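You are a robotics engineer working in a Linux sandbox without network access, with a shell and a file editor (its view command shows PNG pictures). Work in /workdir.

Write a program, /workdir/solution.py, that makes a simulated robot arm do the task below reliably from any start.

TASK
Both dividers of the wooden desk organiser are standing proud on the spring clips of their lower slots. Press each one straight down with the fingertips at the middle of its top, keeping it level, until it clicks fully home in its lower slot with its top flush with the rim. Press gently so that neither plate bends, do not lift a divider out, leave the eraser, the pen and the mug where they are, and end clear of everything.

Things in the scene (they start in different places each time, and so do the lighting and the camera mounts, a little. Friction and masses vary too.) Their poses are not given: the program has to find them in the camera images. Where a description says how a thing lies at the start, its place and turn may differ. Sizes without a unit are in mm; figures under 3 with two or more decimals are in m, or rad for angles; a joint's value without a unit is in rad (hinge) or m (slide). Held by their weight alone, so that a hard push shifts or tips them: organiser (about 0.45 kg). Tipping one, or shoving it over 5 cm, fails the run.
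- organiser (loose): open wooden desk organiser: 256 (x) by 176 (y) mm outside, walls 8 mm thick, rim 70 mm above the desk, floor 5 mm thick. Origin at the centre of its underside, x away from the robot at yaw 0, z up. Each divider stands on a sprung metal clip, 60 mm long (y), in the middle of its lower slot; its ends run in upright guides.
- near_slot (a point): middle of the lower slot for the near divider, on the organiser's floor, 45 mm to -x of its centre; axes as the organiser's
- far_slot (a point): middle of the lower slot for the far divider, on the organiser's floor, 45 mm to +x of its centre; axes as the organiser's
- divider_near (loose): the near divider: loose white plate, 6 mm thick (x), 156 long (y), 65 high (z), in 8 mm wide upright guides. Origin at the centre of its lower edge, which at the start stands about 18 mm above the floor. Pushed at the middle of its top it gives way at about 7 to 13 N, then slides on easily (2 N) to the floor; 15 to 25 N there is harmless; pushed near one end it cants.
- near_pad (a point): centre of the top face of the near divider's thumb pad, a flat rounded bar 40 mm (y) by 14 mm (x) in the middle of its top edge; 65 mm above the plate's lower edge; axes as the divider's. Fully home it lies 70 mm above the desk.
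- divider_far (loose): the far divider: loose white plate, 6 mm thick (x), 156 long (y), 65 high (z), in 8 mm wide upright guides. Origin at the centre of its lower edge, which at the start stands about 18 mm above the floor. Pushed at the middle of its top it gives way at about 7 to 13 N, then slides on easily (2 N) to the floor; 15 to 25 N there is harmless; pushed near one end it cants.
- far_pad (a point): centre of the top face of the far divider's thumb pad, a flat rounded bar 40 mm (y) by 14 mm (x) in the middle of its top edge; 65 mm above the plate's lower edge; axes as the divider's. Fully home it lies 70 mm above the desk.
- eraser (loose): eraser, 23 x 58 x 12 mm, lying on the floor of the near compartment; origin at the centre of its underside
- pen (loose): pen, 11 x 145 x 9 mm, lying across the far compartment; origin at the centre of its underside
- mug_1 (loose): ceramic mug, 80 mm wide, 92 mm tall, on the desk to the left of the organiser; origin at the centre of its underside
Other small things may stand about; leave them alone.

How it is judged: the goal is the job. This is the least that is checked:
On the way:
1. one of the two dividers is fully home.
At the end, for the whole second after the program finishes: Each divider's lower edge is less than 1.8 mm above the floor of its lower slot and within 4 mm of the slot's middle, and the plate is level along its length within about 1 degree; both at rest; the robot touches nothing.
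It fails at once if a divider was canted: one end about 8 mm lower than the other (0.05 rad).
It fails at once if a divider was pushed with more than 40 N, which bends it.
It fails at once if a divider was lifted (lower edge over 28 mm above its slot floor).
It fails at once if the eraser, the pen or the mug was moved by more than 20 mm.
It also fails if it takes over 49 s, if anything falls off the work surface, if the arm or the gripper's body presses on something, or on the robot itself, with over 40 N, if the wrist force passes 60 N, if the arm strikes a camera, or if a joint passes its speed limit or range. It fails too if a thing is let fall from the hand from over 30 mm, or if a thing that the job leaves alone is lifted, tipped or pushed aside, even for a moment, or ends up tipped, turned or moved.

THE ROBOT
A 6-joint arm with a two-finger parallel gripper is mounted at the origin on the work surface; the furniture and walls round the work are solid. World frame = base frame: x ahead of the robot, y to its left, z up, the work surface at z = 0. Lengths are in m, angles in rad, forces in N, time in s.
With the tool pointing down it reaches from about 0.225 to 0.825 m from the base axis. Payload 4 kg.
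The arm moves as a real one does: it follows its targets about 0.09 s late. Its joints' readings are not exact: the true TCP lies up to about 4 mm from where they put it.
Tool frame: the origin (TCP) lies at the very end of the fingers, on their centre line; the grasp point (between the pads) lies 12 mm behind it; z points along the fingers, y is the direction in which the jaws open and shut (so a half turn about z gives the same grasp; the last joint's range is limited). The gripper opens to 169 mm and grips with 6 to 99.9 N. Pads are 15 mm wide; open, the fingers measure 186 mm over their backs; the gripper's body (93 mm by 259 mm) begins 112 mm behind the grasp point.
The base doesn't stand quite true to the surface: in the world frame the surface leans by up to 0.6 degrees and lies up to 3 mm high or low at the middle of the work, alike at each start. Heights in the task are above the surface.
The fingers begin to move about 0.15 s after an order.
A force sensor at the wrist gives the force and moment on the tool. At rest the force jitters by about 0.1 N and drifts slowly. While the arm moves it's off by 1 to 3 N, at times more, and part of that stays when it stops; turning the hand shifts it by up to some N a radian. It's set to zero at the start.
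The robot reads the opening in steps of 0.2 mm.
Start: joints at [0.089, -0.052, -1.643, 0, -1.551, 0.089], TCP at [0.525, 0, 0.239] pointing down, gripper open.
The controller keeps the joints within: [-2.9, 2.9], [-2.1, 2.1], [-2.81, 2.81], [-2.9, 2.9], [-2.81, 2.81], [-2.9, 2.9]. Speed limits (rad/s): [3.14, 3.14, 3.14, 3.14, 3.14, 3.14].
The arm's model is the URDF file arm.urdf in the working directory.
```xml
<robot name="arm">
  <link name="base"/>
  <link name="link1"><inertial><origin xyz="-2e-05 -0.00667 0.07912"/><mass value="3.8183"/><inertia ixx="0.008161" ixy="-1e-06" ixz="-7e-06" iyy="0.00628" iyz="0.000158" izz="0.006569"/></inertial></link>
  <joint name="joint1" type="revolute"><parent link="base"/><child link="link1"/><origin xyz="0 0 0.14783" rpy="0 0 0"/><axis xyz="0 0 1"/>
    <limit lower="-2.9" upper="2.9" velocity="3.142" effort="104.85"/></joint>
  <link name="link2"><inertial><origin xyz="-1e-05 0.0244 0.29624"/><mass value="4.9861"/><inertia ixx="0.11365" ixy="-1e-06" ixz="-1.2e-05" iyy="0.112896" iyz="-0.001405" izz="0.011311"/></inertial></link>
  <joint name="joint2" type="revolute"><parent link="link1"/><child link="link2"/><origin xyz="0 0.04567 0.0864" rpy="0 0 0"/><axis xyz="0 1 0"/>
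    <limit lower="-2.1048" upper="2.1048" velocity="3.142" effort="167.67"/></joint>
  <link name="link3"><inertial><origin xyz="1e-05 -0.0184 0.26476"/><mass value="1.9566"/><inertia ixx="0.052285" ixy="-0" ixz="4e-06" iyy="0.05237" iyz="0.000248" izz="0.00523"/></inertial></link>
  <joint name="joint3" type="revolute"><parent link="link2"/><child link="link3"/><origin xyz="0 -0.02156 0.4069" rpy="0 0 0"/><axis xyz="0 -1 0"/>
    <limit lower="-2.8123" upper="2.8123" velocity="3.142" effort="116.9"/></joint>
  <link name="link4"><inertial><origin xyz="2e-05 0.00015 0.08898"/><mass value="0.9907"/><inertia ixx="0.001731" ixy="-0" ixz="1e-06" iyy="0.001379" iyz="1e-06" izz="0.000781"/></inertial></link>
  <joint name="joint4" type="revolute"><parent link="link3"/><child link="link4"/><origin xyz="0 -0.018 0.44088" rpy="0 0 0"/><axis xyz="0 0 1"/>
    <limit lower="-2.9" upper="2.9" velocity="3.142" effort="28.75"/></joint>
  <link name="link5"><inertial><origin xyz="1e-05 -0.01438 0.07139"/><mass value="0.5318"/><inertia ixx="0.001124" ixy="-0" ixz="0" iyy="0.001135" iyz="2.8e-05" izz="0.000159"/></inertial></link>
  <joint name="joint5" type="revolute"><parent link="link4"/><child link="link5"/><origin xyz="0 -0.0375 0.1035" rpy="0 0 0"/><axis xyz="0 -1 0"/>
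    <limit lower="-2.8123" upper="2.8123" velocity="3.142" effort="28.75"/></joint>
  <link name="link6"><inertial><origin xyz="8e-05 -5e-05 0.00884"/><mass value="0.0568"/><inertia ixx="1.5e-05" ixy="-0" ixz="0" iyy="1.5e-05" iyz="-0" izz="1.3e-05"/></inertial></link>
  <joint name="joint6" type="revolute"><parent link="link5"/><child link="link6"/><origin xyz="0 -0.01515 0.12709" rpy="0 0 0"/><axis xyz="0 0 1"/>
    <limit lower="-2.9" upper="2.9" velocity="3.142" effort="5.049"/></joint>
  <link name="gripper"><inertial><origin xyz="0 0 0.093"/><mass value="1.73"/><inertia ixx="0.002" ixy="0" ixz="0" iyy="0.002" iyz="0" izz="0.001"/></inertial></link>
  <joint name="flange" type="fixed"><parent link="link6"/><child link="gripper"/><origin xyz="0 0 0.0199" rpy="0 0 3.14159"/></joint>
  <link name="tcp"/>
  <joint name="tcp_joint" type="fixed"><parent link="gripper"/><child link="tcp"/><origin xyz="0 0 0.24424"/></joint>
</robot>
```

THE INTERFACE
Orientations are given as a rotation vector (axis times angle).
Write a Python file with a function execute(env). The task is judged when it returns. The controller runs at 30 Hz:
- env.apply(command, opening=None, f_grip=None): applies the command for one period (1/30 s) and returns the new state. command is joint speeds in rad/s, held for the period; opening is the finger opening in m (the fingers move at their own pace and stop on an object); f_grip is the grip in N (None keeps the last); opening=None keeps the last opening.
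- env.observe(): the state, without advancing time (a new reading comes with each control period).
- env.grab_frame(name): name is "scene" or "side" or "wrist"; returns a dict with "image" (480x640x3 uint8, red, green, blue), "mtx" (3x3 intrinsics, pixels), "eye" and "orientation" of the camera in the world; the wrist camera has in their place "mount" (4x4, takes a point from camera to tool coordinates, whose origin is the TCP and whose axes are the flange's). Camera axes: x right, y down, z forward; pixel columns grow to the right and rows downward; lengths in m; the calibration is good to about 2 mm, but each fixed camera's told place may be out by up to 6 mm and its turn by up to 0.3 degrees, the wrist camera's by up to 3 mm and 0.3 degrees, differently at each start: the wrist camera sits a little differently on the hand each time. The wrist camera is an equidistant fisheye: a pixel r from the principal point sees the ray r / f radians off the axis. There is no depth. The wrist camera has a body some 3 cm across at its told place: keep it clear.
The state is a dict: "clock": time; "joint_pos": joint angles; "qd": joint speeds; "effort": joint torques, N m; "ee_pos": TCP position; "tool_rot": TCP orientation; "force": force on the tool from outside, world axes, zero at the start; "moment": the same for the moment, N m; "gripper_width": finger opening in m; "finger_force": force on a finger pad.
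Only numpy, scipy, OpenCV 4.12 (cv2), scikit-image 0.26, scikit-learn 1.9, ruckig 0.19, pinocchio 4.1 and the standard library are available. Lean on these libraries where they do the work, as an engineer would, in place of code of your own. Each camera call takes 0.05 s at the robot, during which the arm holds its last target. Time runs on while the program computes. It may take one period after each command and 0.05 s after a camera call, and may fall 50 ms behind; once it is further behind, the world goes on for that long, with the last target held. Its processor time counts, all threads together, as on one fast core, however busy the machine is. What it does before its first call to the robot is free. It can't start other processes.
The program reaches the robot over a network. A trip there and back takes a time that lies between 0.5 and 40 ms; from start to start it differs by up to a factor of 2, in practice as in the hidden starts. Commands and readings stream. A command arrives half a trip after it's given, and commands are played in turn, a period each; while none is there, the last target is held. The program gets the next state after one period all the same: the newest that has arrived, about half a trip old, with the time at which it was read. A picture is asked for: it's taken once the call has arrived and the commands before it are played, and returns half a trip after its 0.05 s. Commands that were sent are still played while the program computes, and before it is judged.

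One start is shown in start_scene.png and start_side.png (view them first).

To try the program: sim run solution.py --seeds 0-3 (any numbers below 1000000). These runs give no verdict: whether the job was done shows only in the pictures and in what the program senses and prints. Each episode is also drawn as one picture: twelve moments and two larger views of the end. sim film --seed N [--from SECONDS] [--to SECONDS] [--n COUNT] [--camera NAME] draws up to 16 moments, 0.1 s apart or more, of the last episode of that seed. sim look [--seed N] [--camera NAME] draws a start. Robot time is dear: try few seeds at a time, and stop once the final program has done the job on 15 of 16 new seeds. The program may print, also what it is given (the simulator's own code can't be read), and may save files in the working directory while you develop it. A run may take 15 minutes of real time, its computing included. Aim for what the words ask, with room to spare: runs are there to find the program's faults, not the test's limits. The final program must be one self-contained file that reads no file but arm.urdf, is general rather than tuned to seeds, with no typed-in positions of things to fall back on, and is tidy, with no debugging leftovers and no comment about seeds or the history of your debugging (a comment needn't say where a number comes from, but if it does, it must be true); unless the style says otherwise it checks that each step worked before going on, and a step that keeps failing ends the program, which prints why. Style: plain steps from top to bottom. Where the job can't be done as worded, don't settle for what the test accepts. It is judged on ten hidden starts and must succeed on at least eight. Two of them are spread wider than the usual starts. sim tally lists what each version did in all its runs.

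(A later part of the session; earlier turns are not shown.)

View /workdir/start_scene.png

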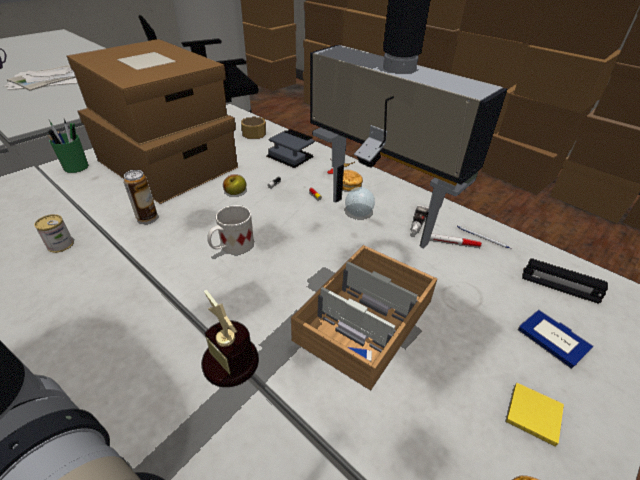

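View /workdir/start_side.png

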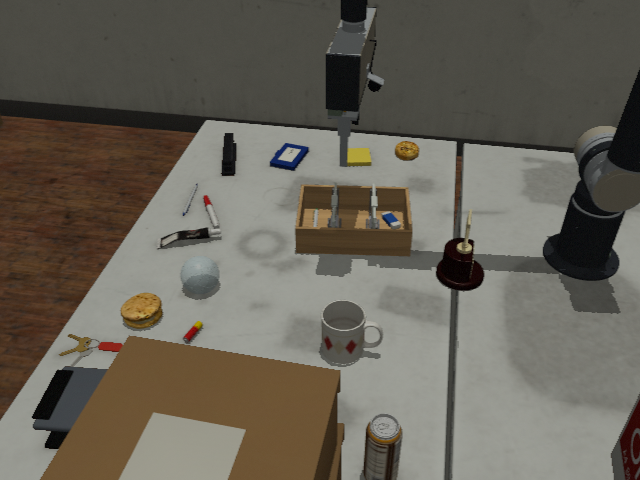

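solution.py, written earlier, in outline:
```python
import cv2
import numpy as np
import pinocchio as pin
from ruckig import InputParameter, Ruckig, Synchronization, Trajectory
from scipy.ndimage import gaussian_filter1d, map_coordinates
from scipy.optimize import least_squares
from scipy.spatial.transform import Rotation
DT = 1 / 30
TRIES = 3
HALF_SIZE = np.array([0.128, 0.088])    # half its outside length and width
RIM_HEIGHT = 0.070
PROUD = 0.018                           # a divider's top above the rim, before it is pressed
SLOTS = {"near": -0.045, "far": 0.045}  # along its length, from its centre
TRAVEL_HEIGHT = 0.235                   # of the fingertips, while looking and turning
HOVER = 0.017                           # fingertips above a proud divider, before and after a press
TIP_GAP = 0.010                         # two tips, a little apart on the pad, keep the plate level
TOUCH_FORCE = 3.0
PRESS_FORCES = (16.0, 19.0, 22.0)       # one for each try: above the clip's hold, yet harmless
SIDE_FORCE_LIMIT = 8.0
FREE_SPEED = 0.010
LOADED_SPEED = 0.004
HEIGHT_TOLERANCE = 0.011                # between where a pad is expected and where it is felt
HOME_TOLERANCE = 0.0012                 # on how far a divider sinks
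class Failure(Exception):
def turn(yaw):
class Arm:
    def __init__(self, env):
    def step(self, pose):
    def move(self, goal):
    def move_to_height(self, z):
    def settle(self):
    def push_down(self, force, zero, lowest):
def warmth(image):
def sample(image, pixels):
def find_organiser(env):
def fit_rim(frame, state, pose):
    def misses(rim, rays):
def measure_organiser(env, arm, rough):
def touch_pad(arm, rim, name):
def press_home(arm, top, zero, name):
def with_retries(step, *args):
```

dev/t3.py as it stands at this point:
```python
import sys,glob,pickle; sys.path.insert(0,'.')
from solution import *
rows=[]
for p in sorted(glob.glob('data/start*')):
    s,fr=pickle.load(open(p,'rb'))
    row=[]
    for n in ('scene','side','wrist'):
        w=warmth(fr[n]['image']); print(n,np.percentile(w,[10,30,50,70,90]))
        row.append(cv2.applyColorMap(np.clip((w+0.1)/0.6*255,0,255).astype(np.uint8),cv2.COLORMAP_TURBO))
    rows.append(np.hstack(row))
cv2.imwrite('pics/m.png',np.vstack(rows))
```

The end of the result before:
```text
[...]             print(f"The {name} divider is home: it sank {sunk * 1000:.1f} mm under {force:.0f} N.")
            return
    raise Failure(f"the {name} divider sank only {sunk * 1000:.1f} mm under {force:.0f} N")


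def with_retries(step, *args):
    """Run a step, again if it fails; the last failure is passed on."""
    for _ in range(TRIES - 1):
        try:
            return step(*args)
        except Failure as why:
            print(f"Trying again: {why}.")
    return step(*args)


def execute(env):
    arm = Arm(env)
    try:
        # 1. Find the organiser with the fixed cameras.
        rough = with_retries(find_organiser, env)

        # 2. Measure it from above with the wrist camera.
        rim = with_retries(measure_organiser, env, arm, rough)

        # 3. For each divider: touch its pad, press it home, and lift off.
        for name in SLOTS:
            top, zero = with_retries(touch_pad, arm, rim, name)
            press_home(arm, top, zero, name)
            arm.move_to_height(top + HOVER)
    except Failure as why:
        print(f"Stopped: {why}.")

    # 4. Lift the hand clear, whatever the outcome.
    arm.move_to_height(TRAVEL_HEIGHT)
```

```bash
cd /workdir; sim run solution.py --seeds 104-109 | grep -v drawn
```

```text
seed 104: ran (27.76 s, 0.28 s of it while the program computed)
  peaks (forces smoothed over 0.04 s; joint_speed as a share of its limit): {'wrist_N': 17.71, 'joint_speed': 0.62}
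  printed:
    The near divider is home: it sank 17.7 mm under 16 N.
    The far divider is home: it sank 17.7 mm under 16 N.
seed 105: ran (27.37 s, 0.32 s of it while the program computed)
  peaks (forces smoothed over 0.04 s; joint_speed as a share of its limit): {'wrist_N': 17.96, 'joint_speed': 0.66}
  printed:
    The near divider is home: it sank 17.7 mm under 16 N.
    The far divider is home: it sank 17.8 mm under 16 N.
seed 106: ran (27.64 s, 0.29 s of it while the program computed)
  peaks (forces smoothed over 0.04 s; joint_speed as a share of its limit): {'wrist_N': 17.37, 'joint_speed': 0.58}
  printed:
    The near divider is home: it sank 17.7 mm under 16 N.
    The far divider is home: it sank 17.7 mm under 16 N.
seed 107: ran (27.01 s, 0.36 s of it while the program computed)
  peaks (forces smoothed over 0.04 s; joint_speed as a share of its limit): {'wrist_N': 17.96, 'joint_speed': 0.6}
  printed:
    The near divider is home: it sank 17.7 mm under 16 N.
    The far divider is home: it sank 17.7 mm under 16 N.
seed 108: ran (27.41 s, 0.21 s of it while the program computed)
  peaks (forces smoothed over 0.04 s; joint_speed as a share of its limit): {'wrist_N': 17.96, 'joint_speed': 0.56}
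  printed:
    The near divider is home: it sank 17.7 mm under 16 N.
    The far divider is home: it sank 17.7 mm under 16 N.
seed 109: ran (27.49 s, 0.17 s of it while the program computed)
  peaks (forces smoothed over 0.04 s; joint_speed as a share of its limit): {'wrist_N': 17.85, 'joint_speed': 0.65}
  printed:
    The near divider is home: it sank 17.7 mm under 16 N.
    The far divider is home: it sank 17.8 mm under 16 N.
6 run
```

```bash
cd /workdir; sim run solution.py --seeds 110-115 | grep -v drawn; sim tally
python - <<'E'
import cv2,glob,numpy as np
T=[]
for s in range(100,116):
    im=cv2.imread(sorted(glob.glob(f'pics/film_*_{s}.png'))[-1])
    a=cv2.resize(im[40:190,70:250],(240,200)); b=cv2.resize(im[490:640,970:1150],(240,200))
    c=cv2.resize(im[790:1030,740:1060],(480,360),interpolation=cv2.INTER_CUBIC)[30:300]
    t=np.vstack([np.hstack([a,b]),c]); cv2.putText(t,str(s),(5,20),0,0.7,(0,255,255),2); T.append(t)
cv2.imwrite('pics/m.png',np.vstack([np.hstack(T[i:i+4]) for i in range(0,16,4)]))
E
```

View /workdir/pics/m.png

```text
seed 110: ran (5.63 s, 0.28 s of it while the program computed)
  peaks (forces smoothed over 0.04 s; joint_speed as a share of its limit): {'wrist_N': 1.77, 'joint_speed': 0.58}
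  printed:
    Trying again: the outline in the wrist picture does not fit the organiser's rim.
    Trying again: the outline in the wrist picture does not fit the organiser's rim.
    Stopped: the outline in the wrist picture does not fit the organiser's rim.
seed 111: ran (27.08 s, 0.31 s of it while the program computed)
  peaks (forces smoothed over 0.04 s; joint_speed as a share of its limit): {'wrist_N': 18.01, 'joint_speed': 0.57}
  printed:
    The near divider is home: it sank 17.7 mm under 16 N.
    The far divider is home: it sank 17.8 mm under 16 N.
seed 112: ran (27.44 s, 0.28 s of it while the program computed)
  peaks (forces smoothed over 0.04 s; joint_speed as a share of its limit): {'wrist_N': 17.88, 'joint_speed': 0.61}
  printed:
    The near divider is home: it sank 17.7 mm under 16 N.
    The far divider is home: it sank 17.7 mm under 16 N.
seed 113: ran (27.17 s, 0.32 s of it while the program computed)
  peaks (forces smoothed over 0.04 s; joint_speed as a share of its limit): {'wrist_N': 18.01, 'joint_speed': 0.62}
  printed:
    The near divider is home: it sank 17.7 mm under 16 N.
    The far divider is home: it sank 17.7 mm under 16 N.
seed 114: ran (26.67 s, 0.28 s of it while the program computed)
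  peaks (forces smoothed over 0.04 s; joint_speed as a share of its limit): {'wrist_N': 17.92, 'joint_speed': 0.6}
  printed:
    The near divider is home: it sank 17.7 mm under 16 N.
    The far divider is home: it sank 17.7 mm under 16 N.
seed 115: ran (26.27 s, 0.28 s of it while the program computed)
  peaks (forces smoothed over 0.04 s; joint_speed as a share of its limit): {'wrist_N': 17.9, 'joint_speed': 0.69}
  printed:
    The near divider is home: it sank 17.7 mm under 16 N.
    The far divider is home: it sank 17.8 mm under 16 N.
6 run
version 1, dev/grab.py: 2 runs, on seeds 0-1; peak wrist force 0 N, highest fall 0 mm, largest shift of a thing to be left alone 0 mm
version 2, dev/try.py: 1 runs, on seeds 0; peak wrist force 16 N, highest fall 1 mm, largest shift of a thing to be left alone 0 mm
version 3, dev/try.py: 3 runs, on seeds 1-3; peak wrist force 19 N, highest fall 1 mm, largest shift of a thing to be left alone 0 mm
version 4, dev/try.py: 2 runs, on seeds 2-3; peak wrist force 18 N, highest fall 1 mm, largest shift of a thing to be left alone 0 mm
version 5, dev/try.py: 2 runs, on seeds 4-5; peak wrist force 18 N, highest fall 1 mm, largest shift of a thing to be left alone 0 mm
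version 6, solution.py as it stands: 16 runs, on seeds 100-115; peak wrist force 18 N, highest fall 1 mm, largest shift of a thing to be left alone 0 mm
```

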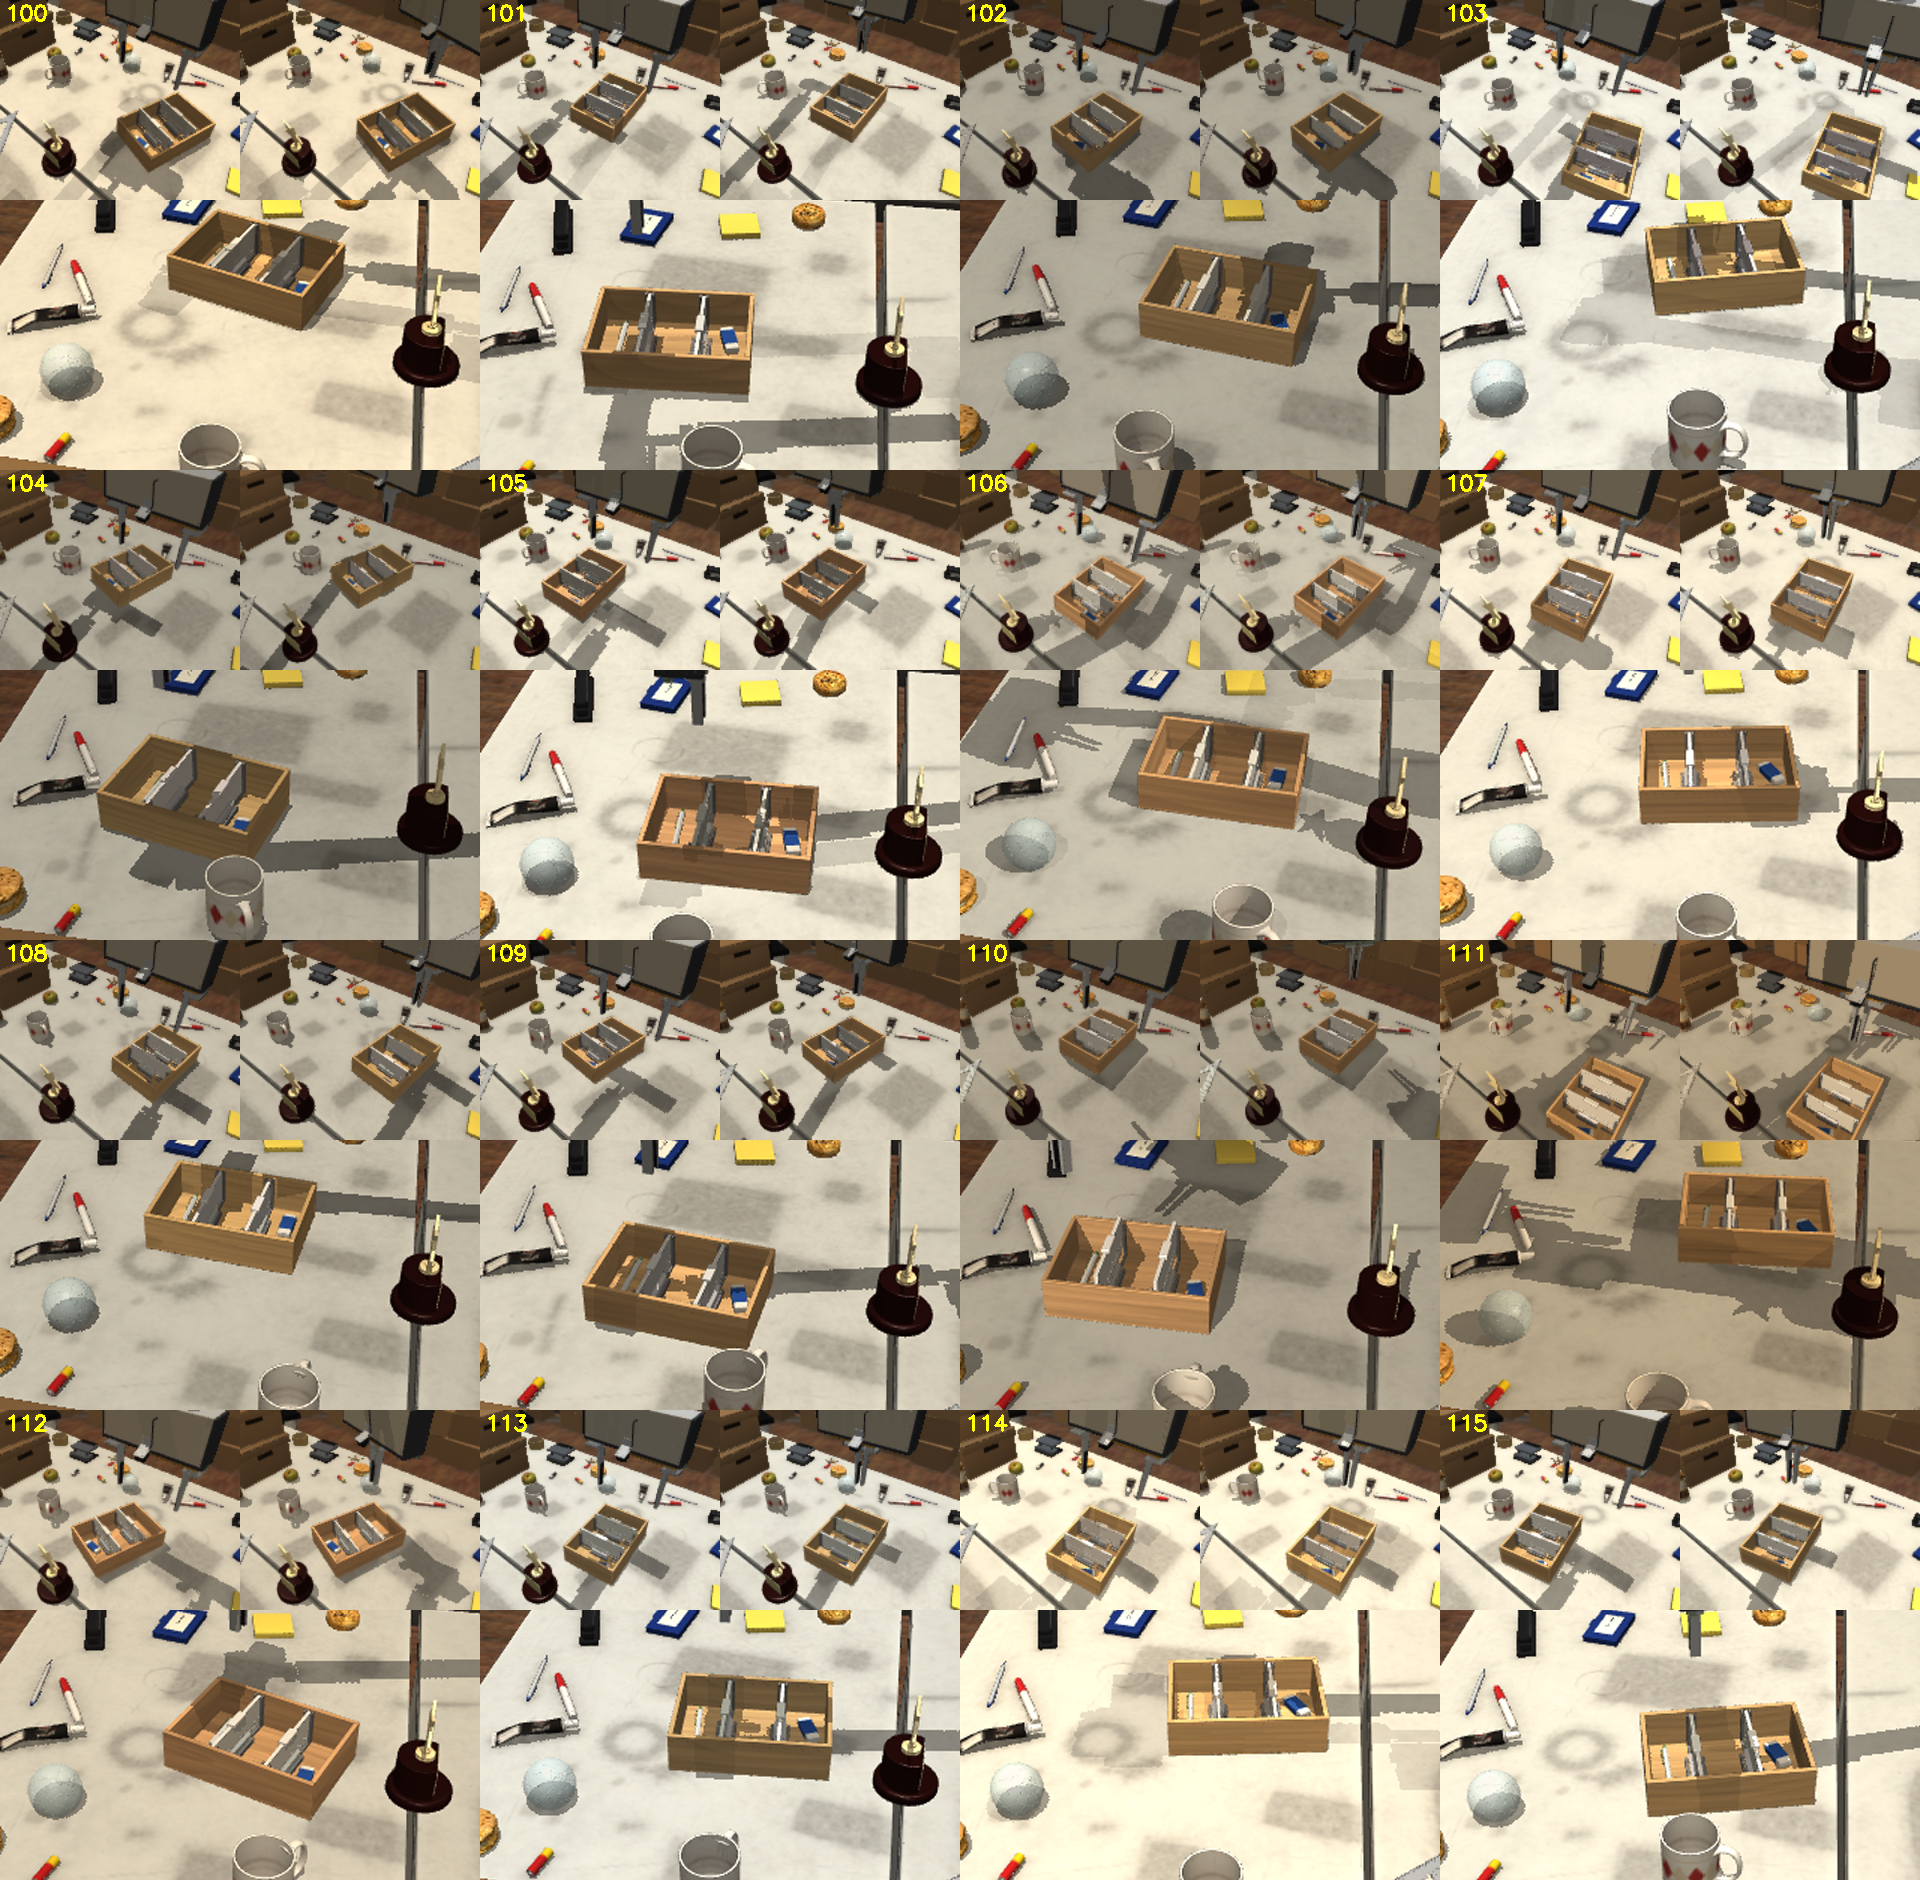

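```bash
cd /workdir; sim film --seed 110 --from 4.0 --to 4.2 --n 1 --camera wrist; sim look --seed 110 --camera wrist; ls -t pics | head -3
```

```text
picture: /workdir/pics/part_0_110.png
picture: /workdir/pics/look_15.png
look_15.png
part_0_110.png
m.png
```

View /workdir/pics/part_0_110.png

View /workdir/pics/look_15.png

```bash
cd /workdir; cp $(ls pics/film_*_110.png | tail -1) pics/f.png
```

View /workdir/pics/f.png

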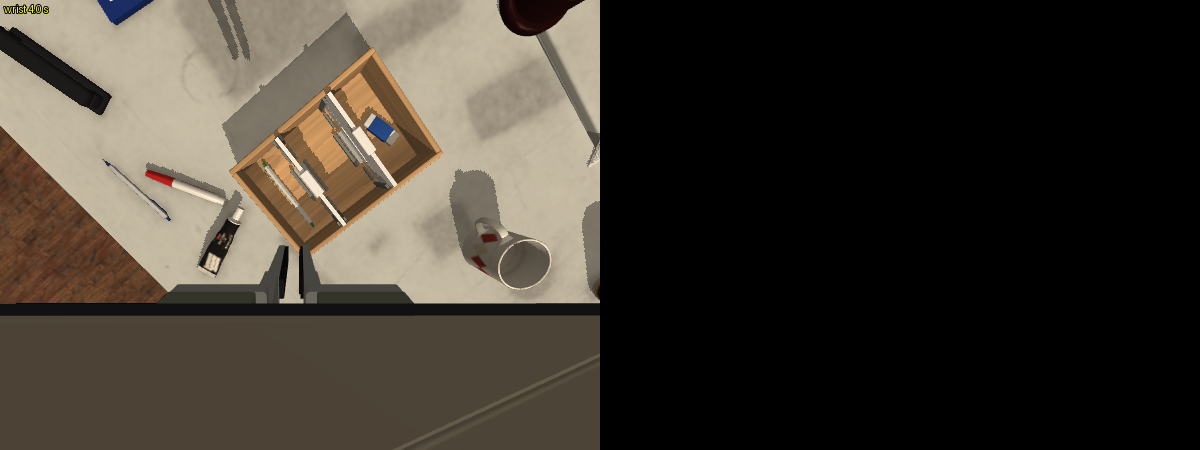

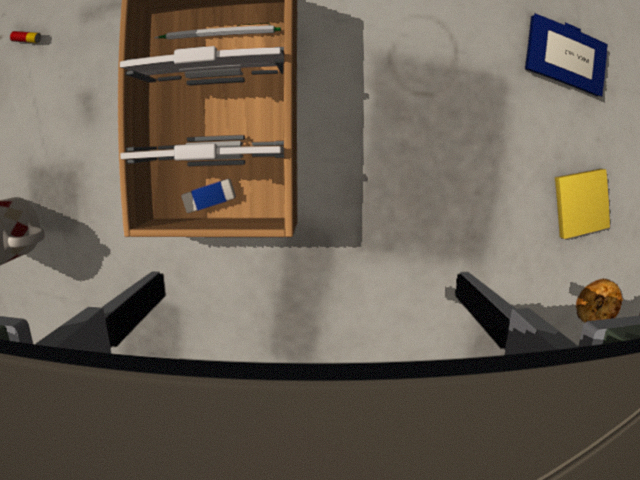

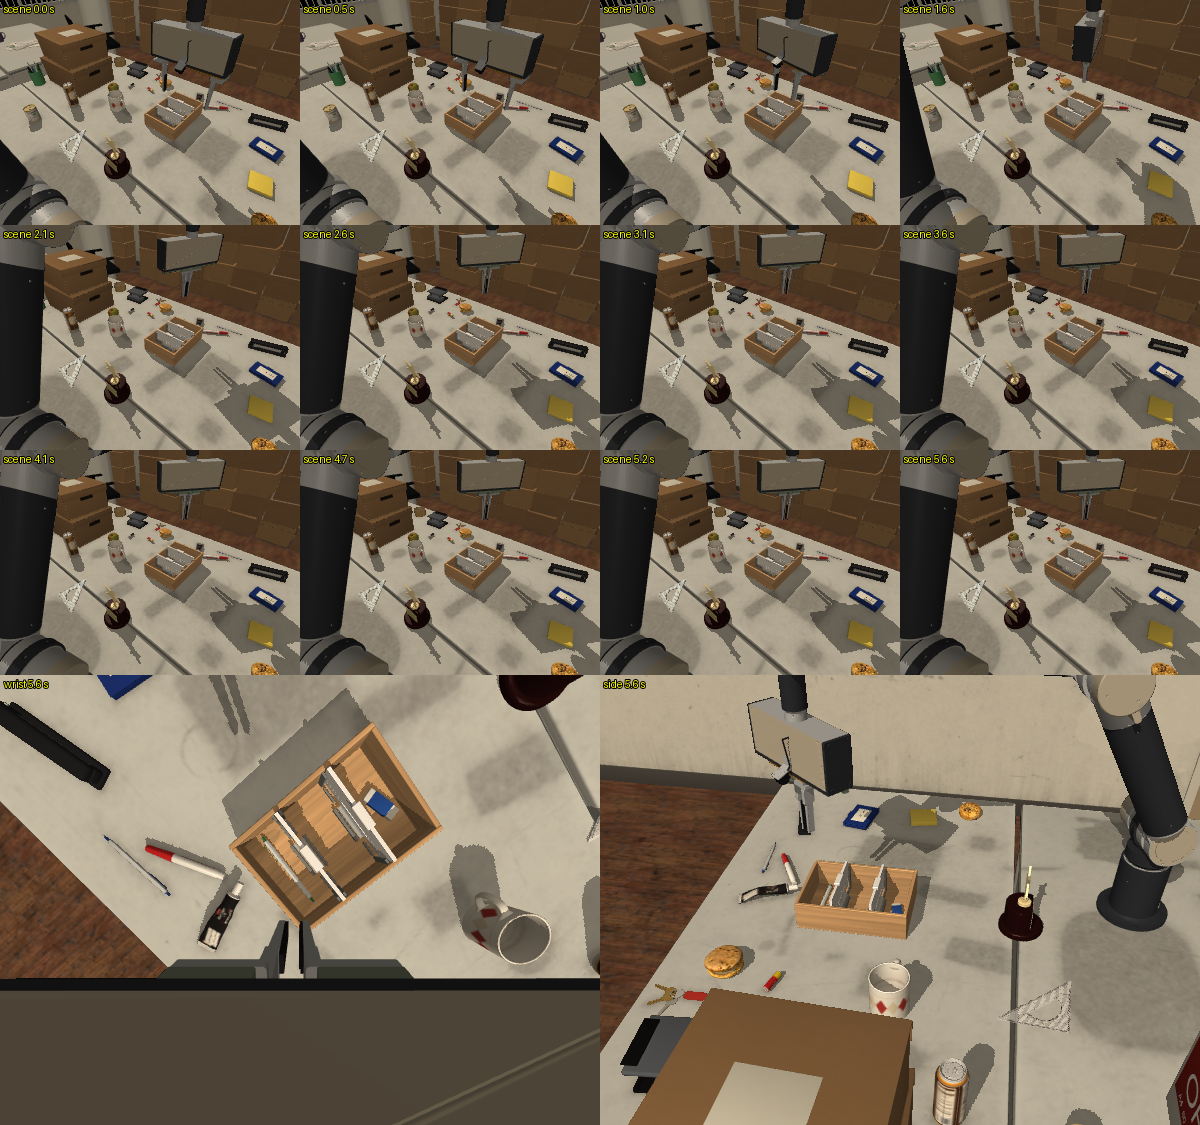

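```bash
cd /workdir; a=$(sim look --seed 110 --camera scene | cut -d' ' -f2); b=$(sim look --seed 110 --camera side | cut -d' ' -f2); python - $a $b <<'E'
import sys,cv2,numpy as np
from solution import warmth
R=[]
for p in sys.argv[1:]:
    im=cv2.imread(p); w=warmth(im[...,::-1]); d=np.median(w[300:400,440:500])
    m=np.clip((w-d-0.08)/0.1,0,1); print(d)
    R.append(np.hstack([im,cv2.cvtColor((m*255).astype(np.uint8),cv2.COLOR_GRAY2BGR)]))
cv2.imwrite('pics/m.png',np.vstack(R))
E
sim tally | tail -1
```

View /workdir/pics/m.png

```text
0.07927032
0.05695243
version 6, solution.py as it stands: 16 runs, on seeds 100-115; peak wrist force 18 N, highest fall 1 mm, largest shift of a thing to be left alone 0 mm
```

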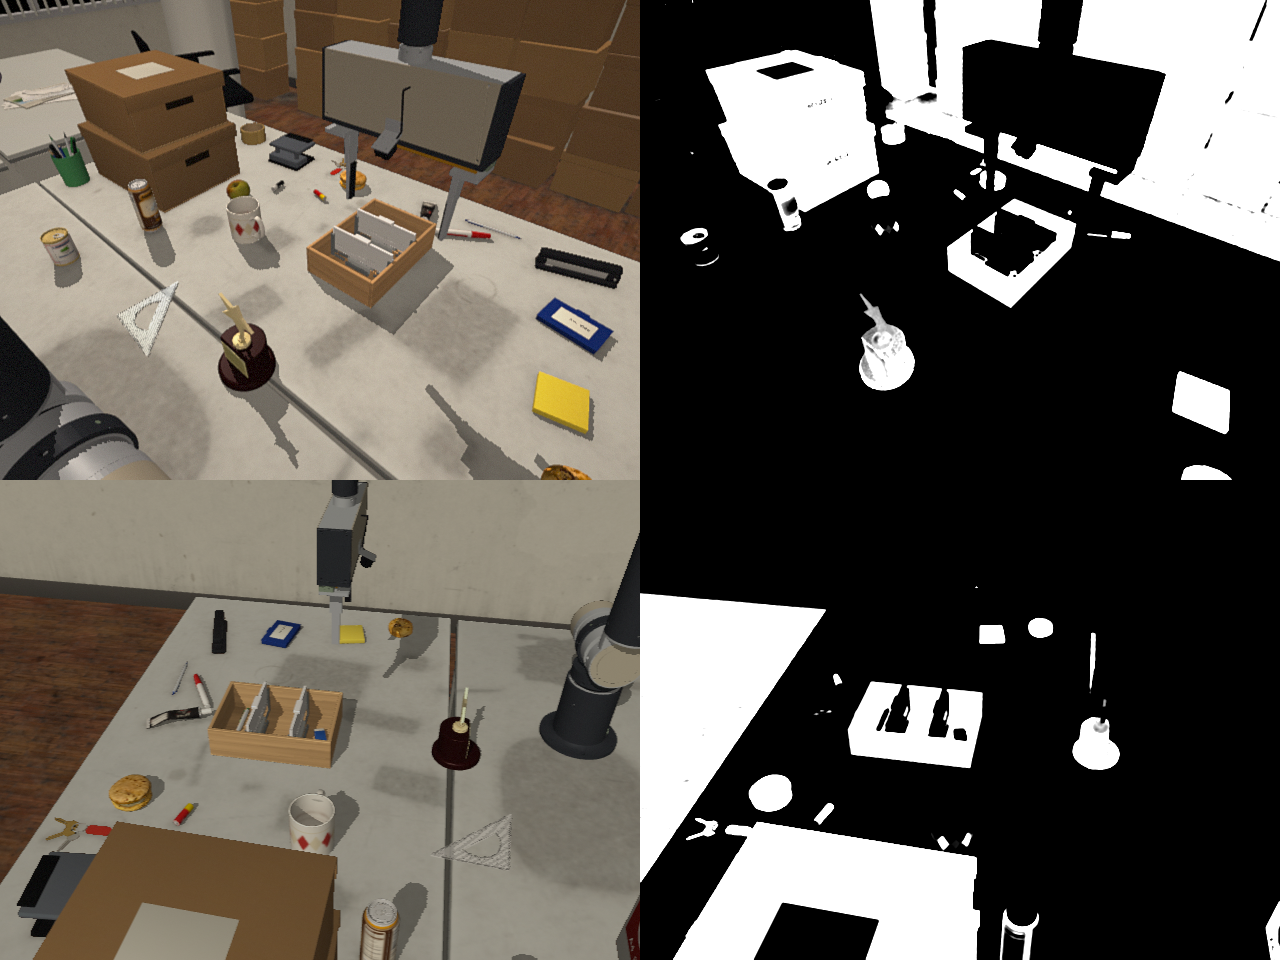

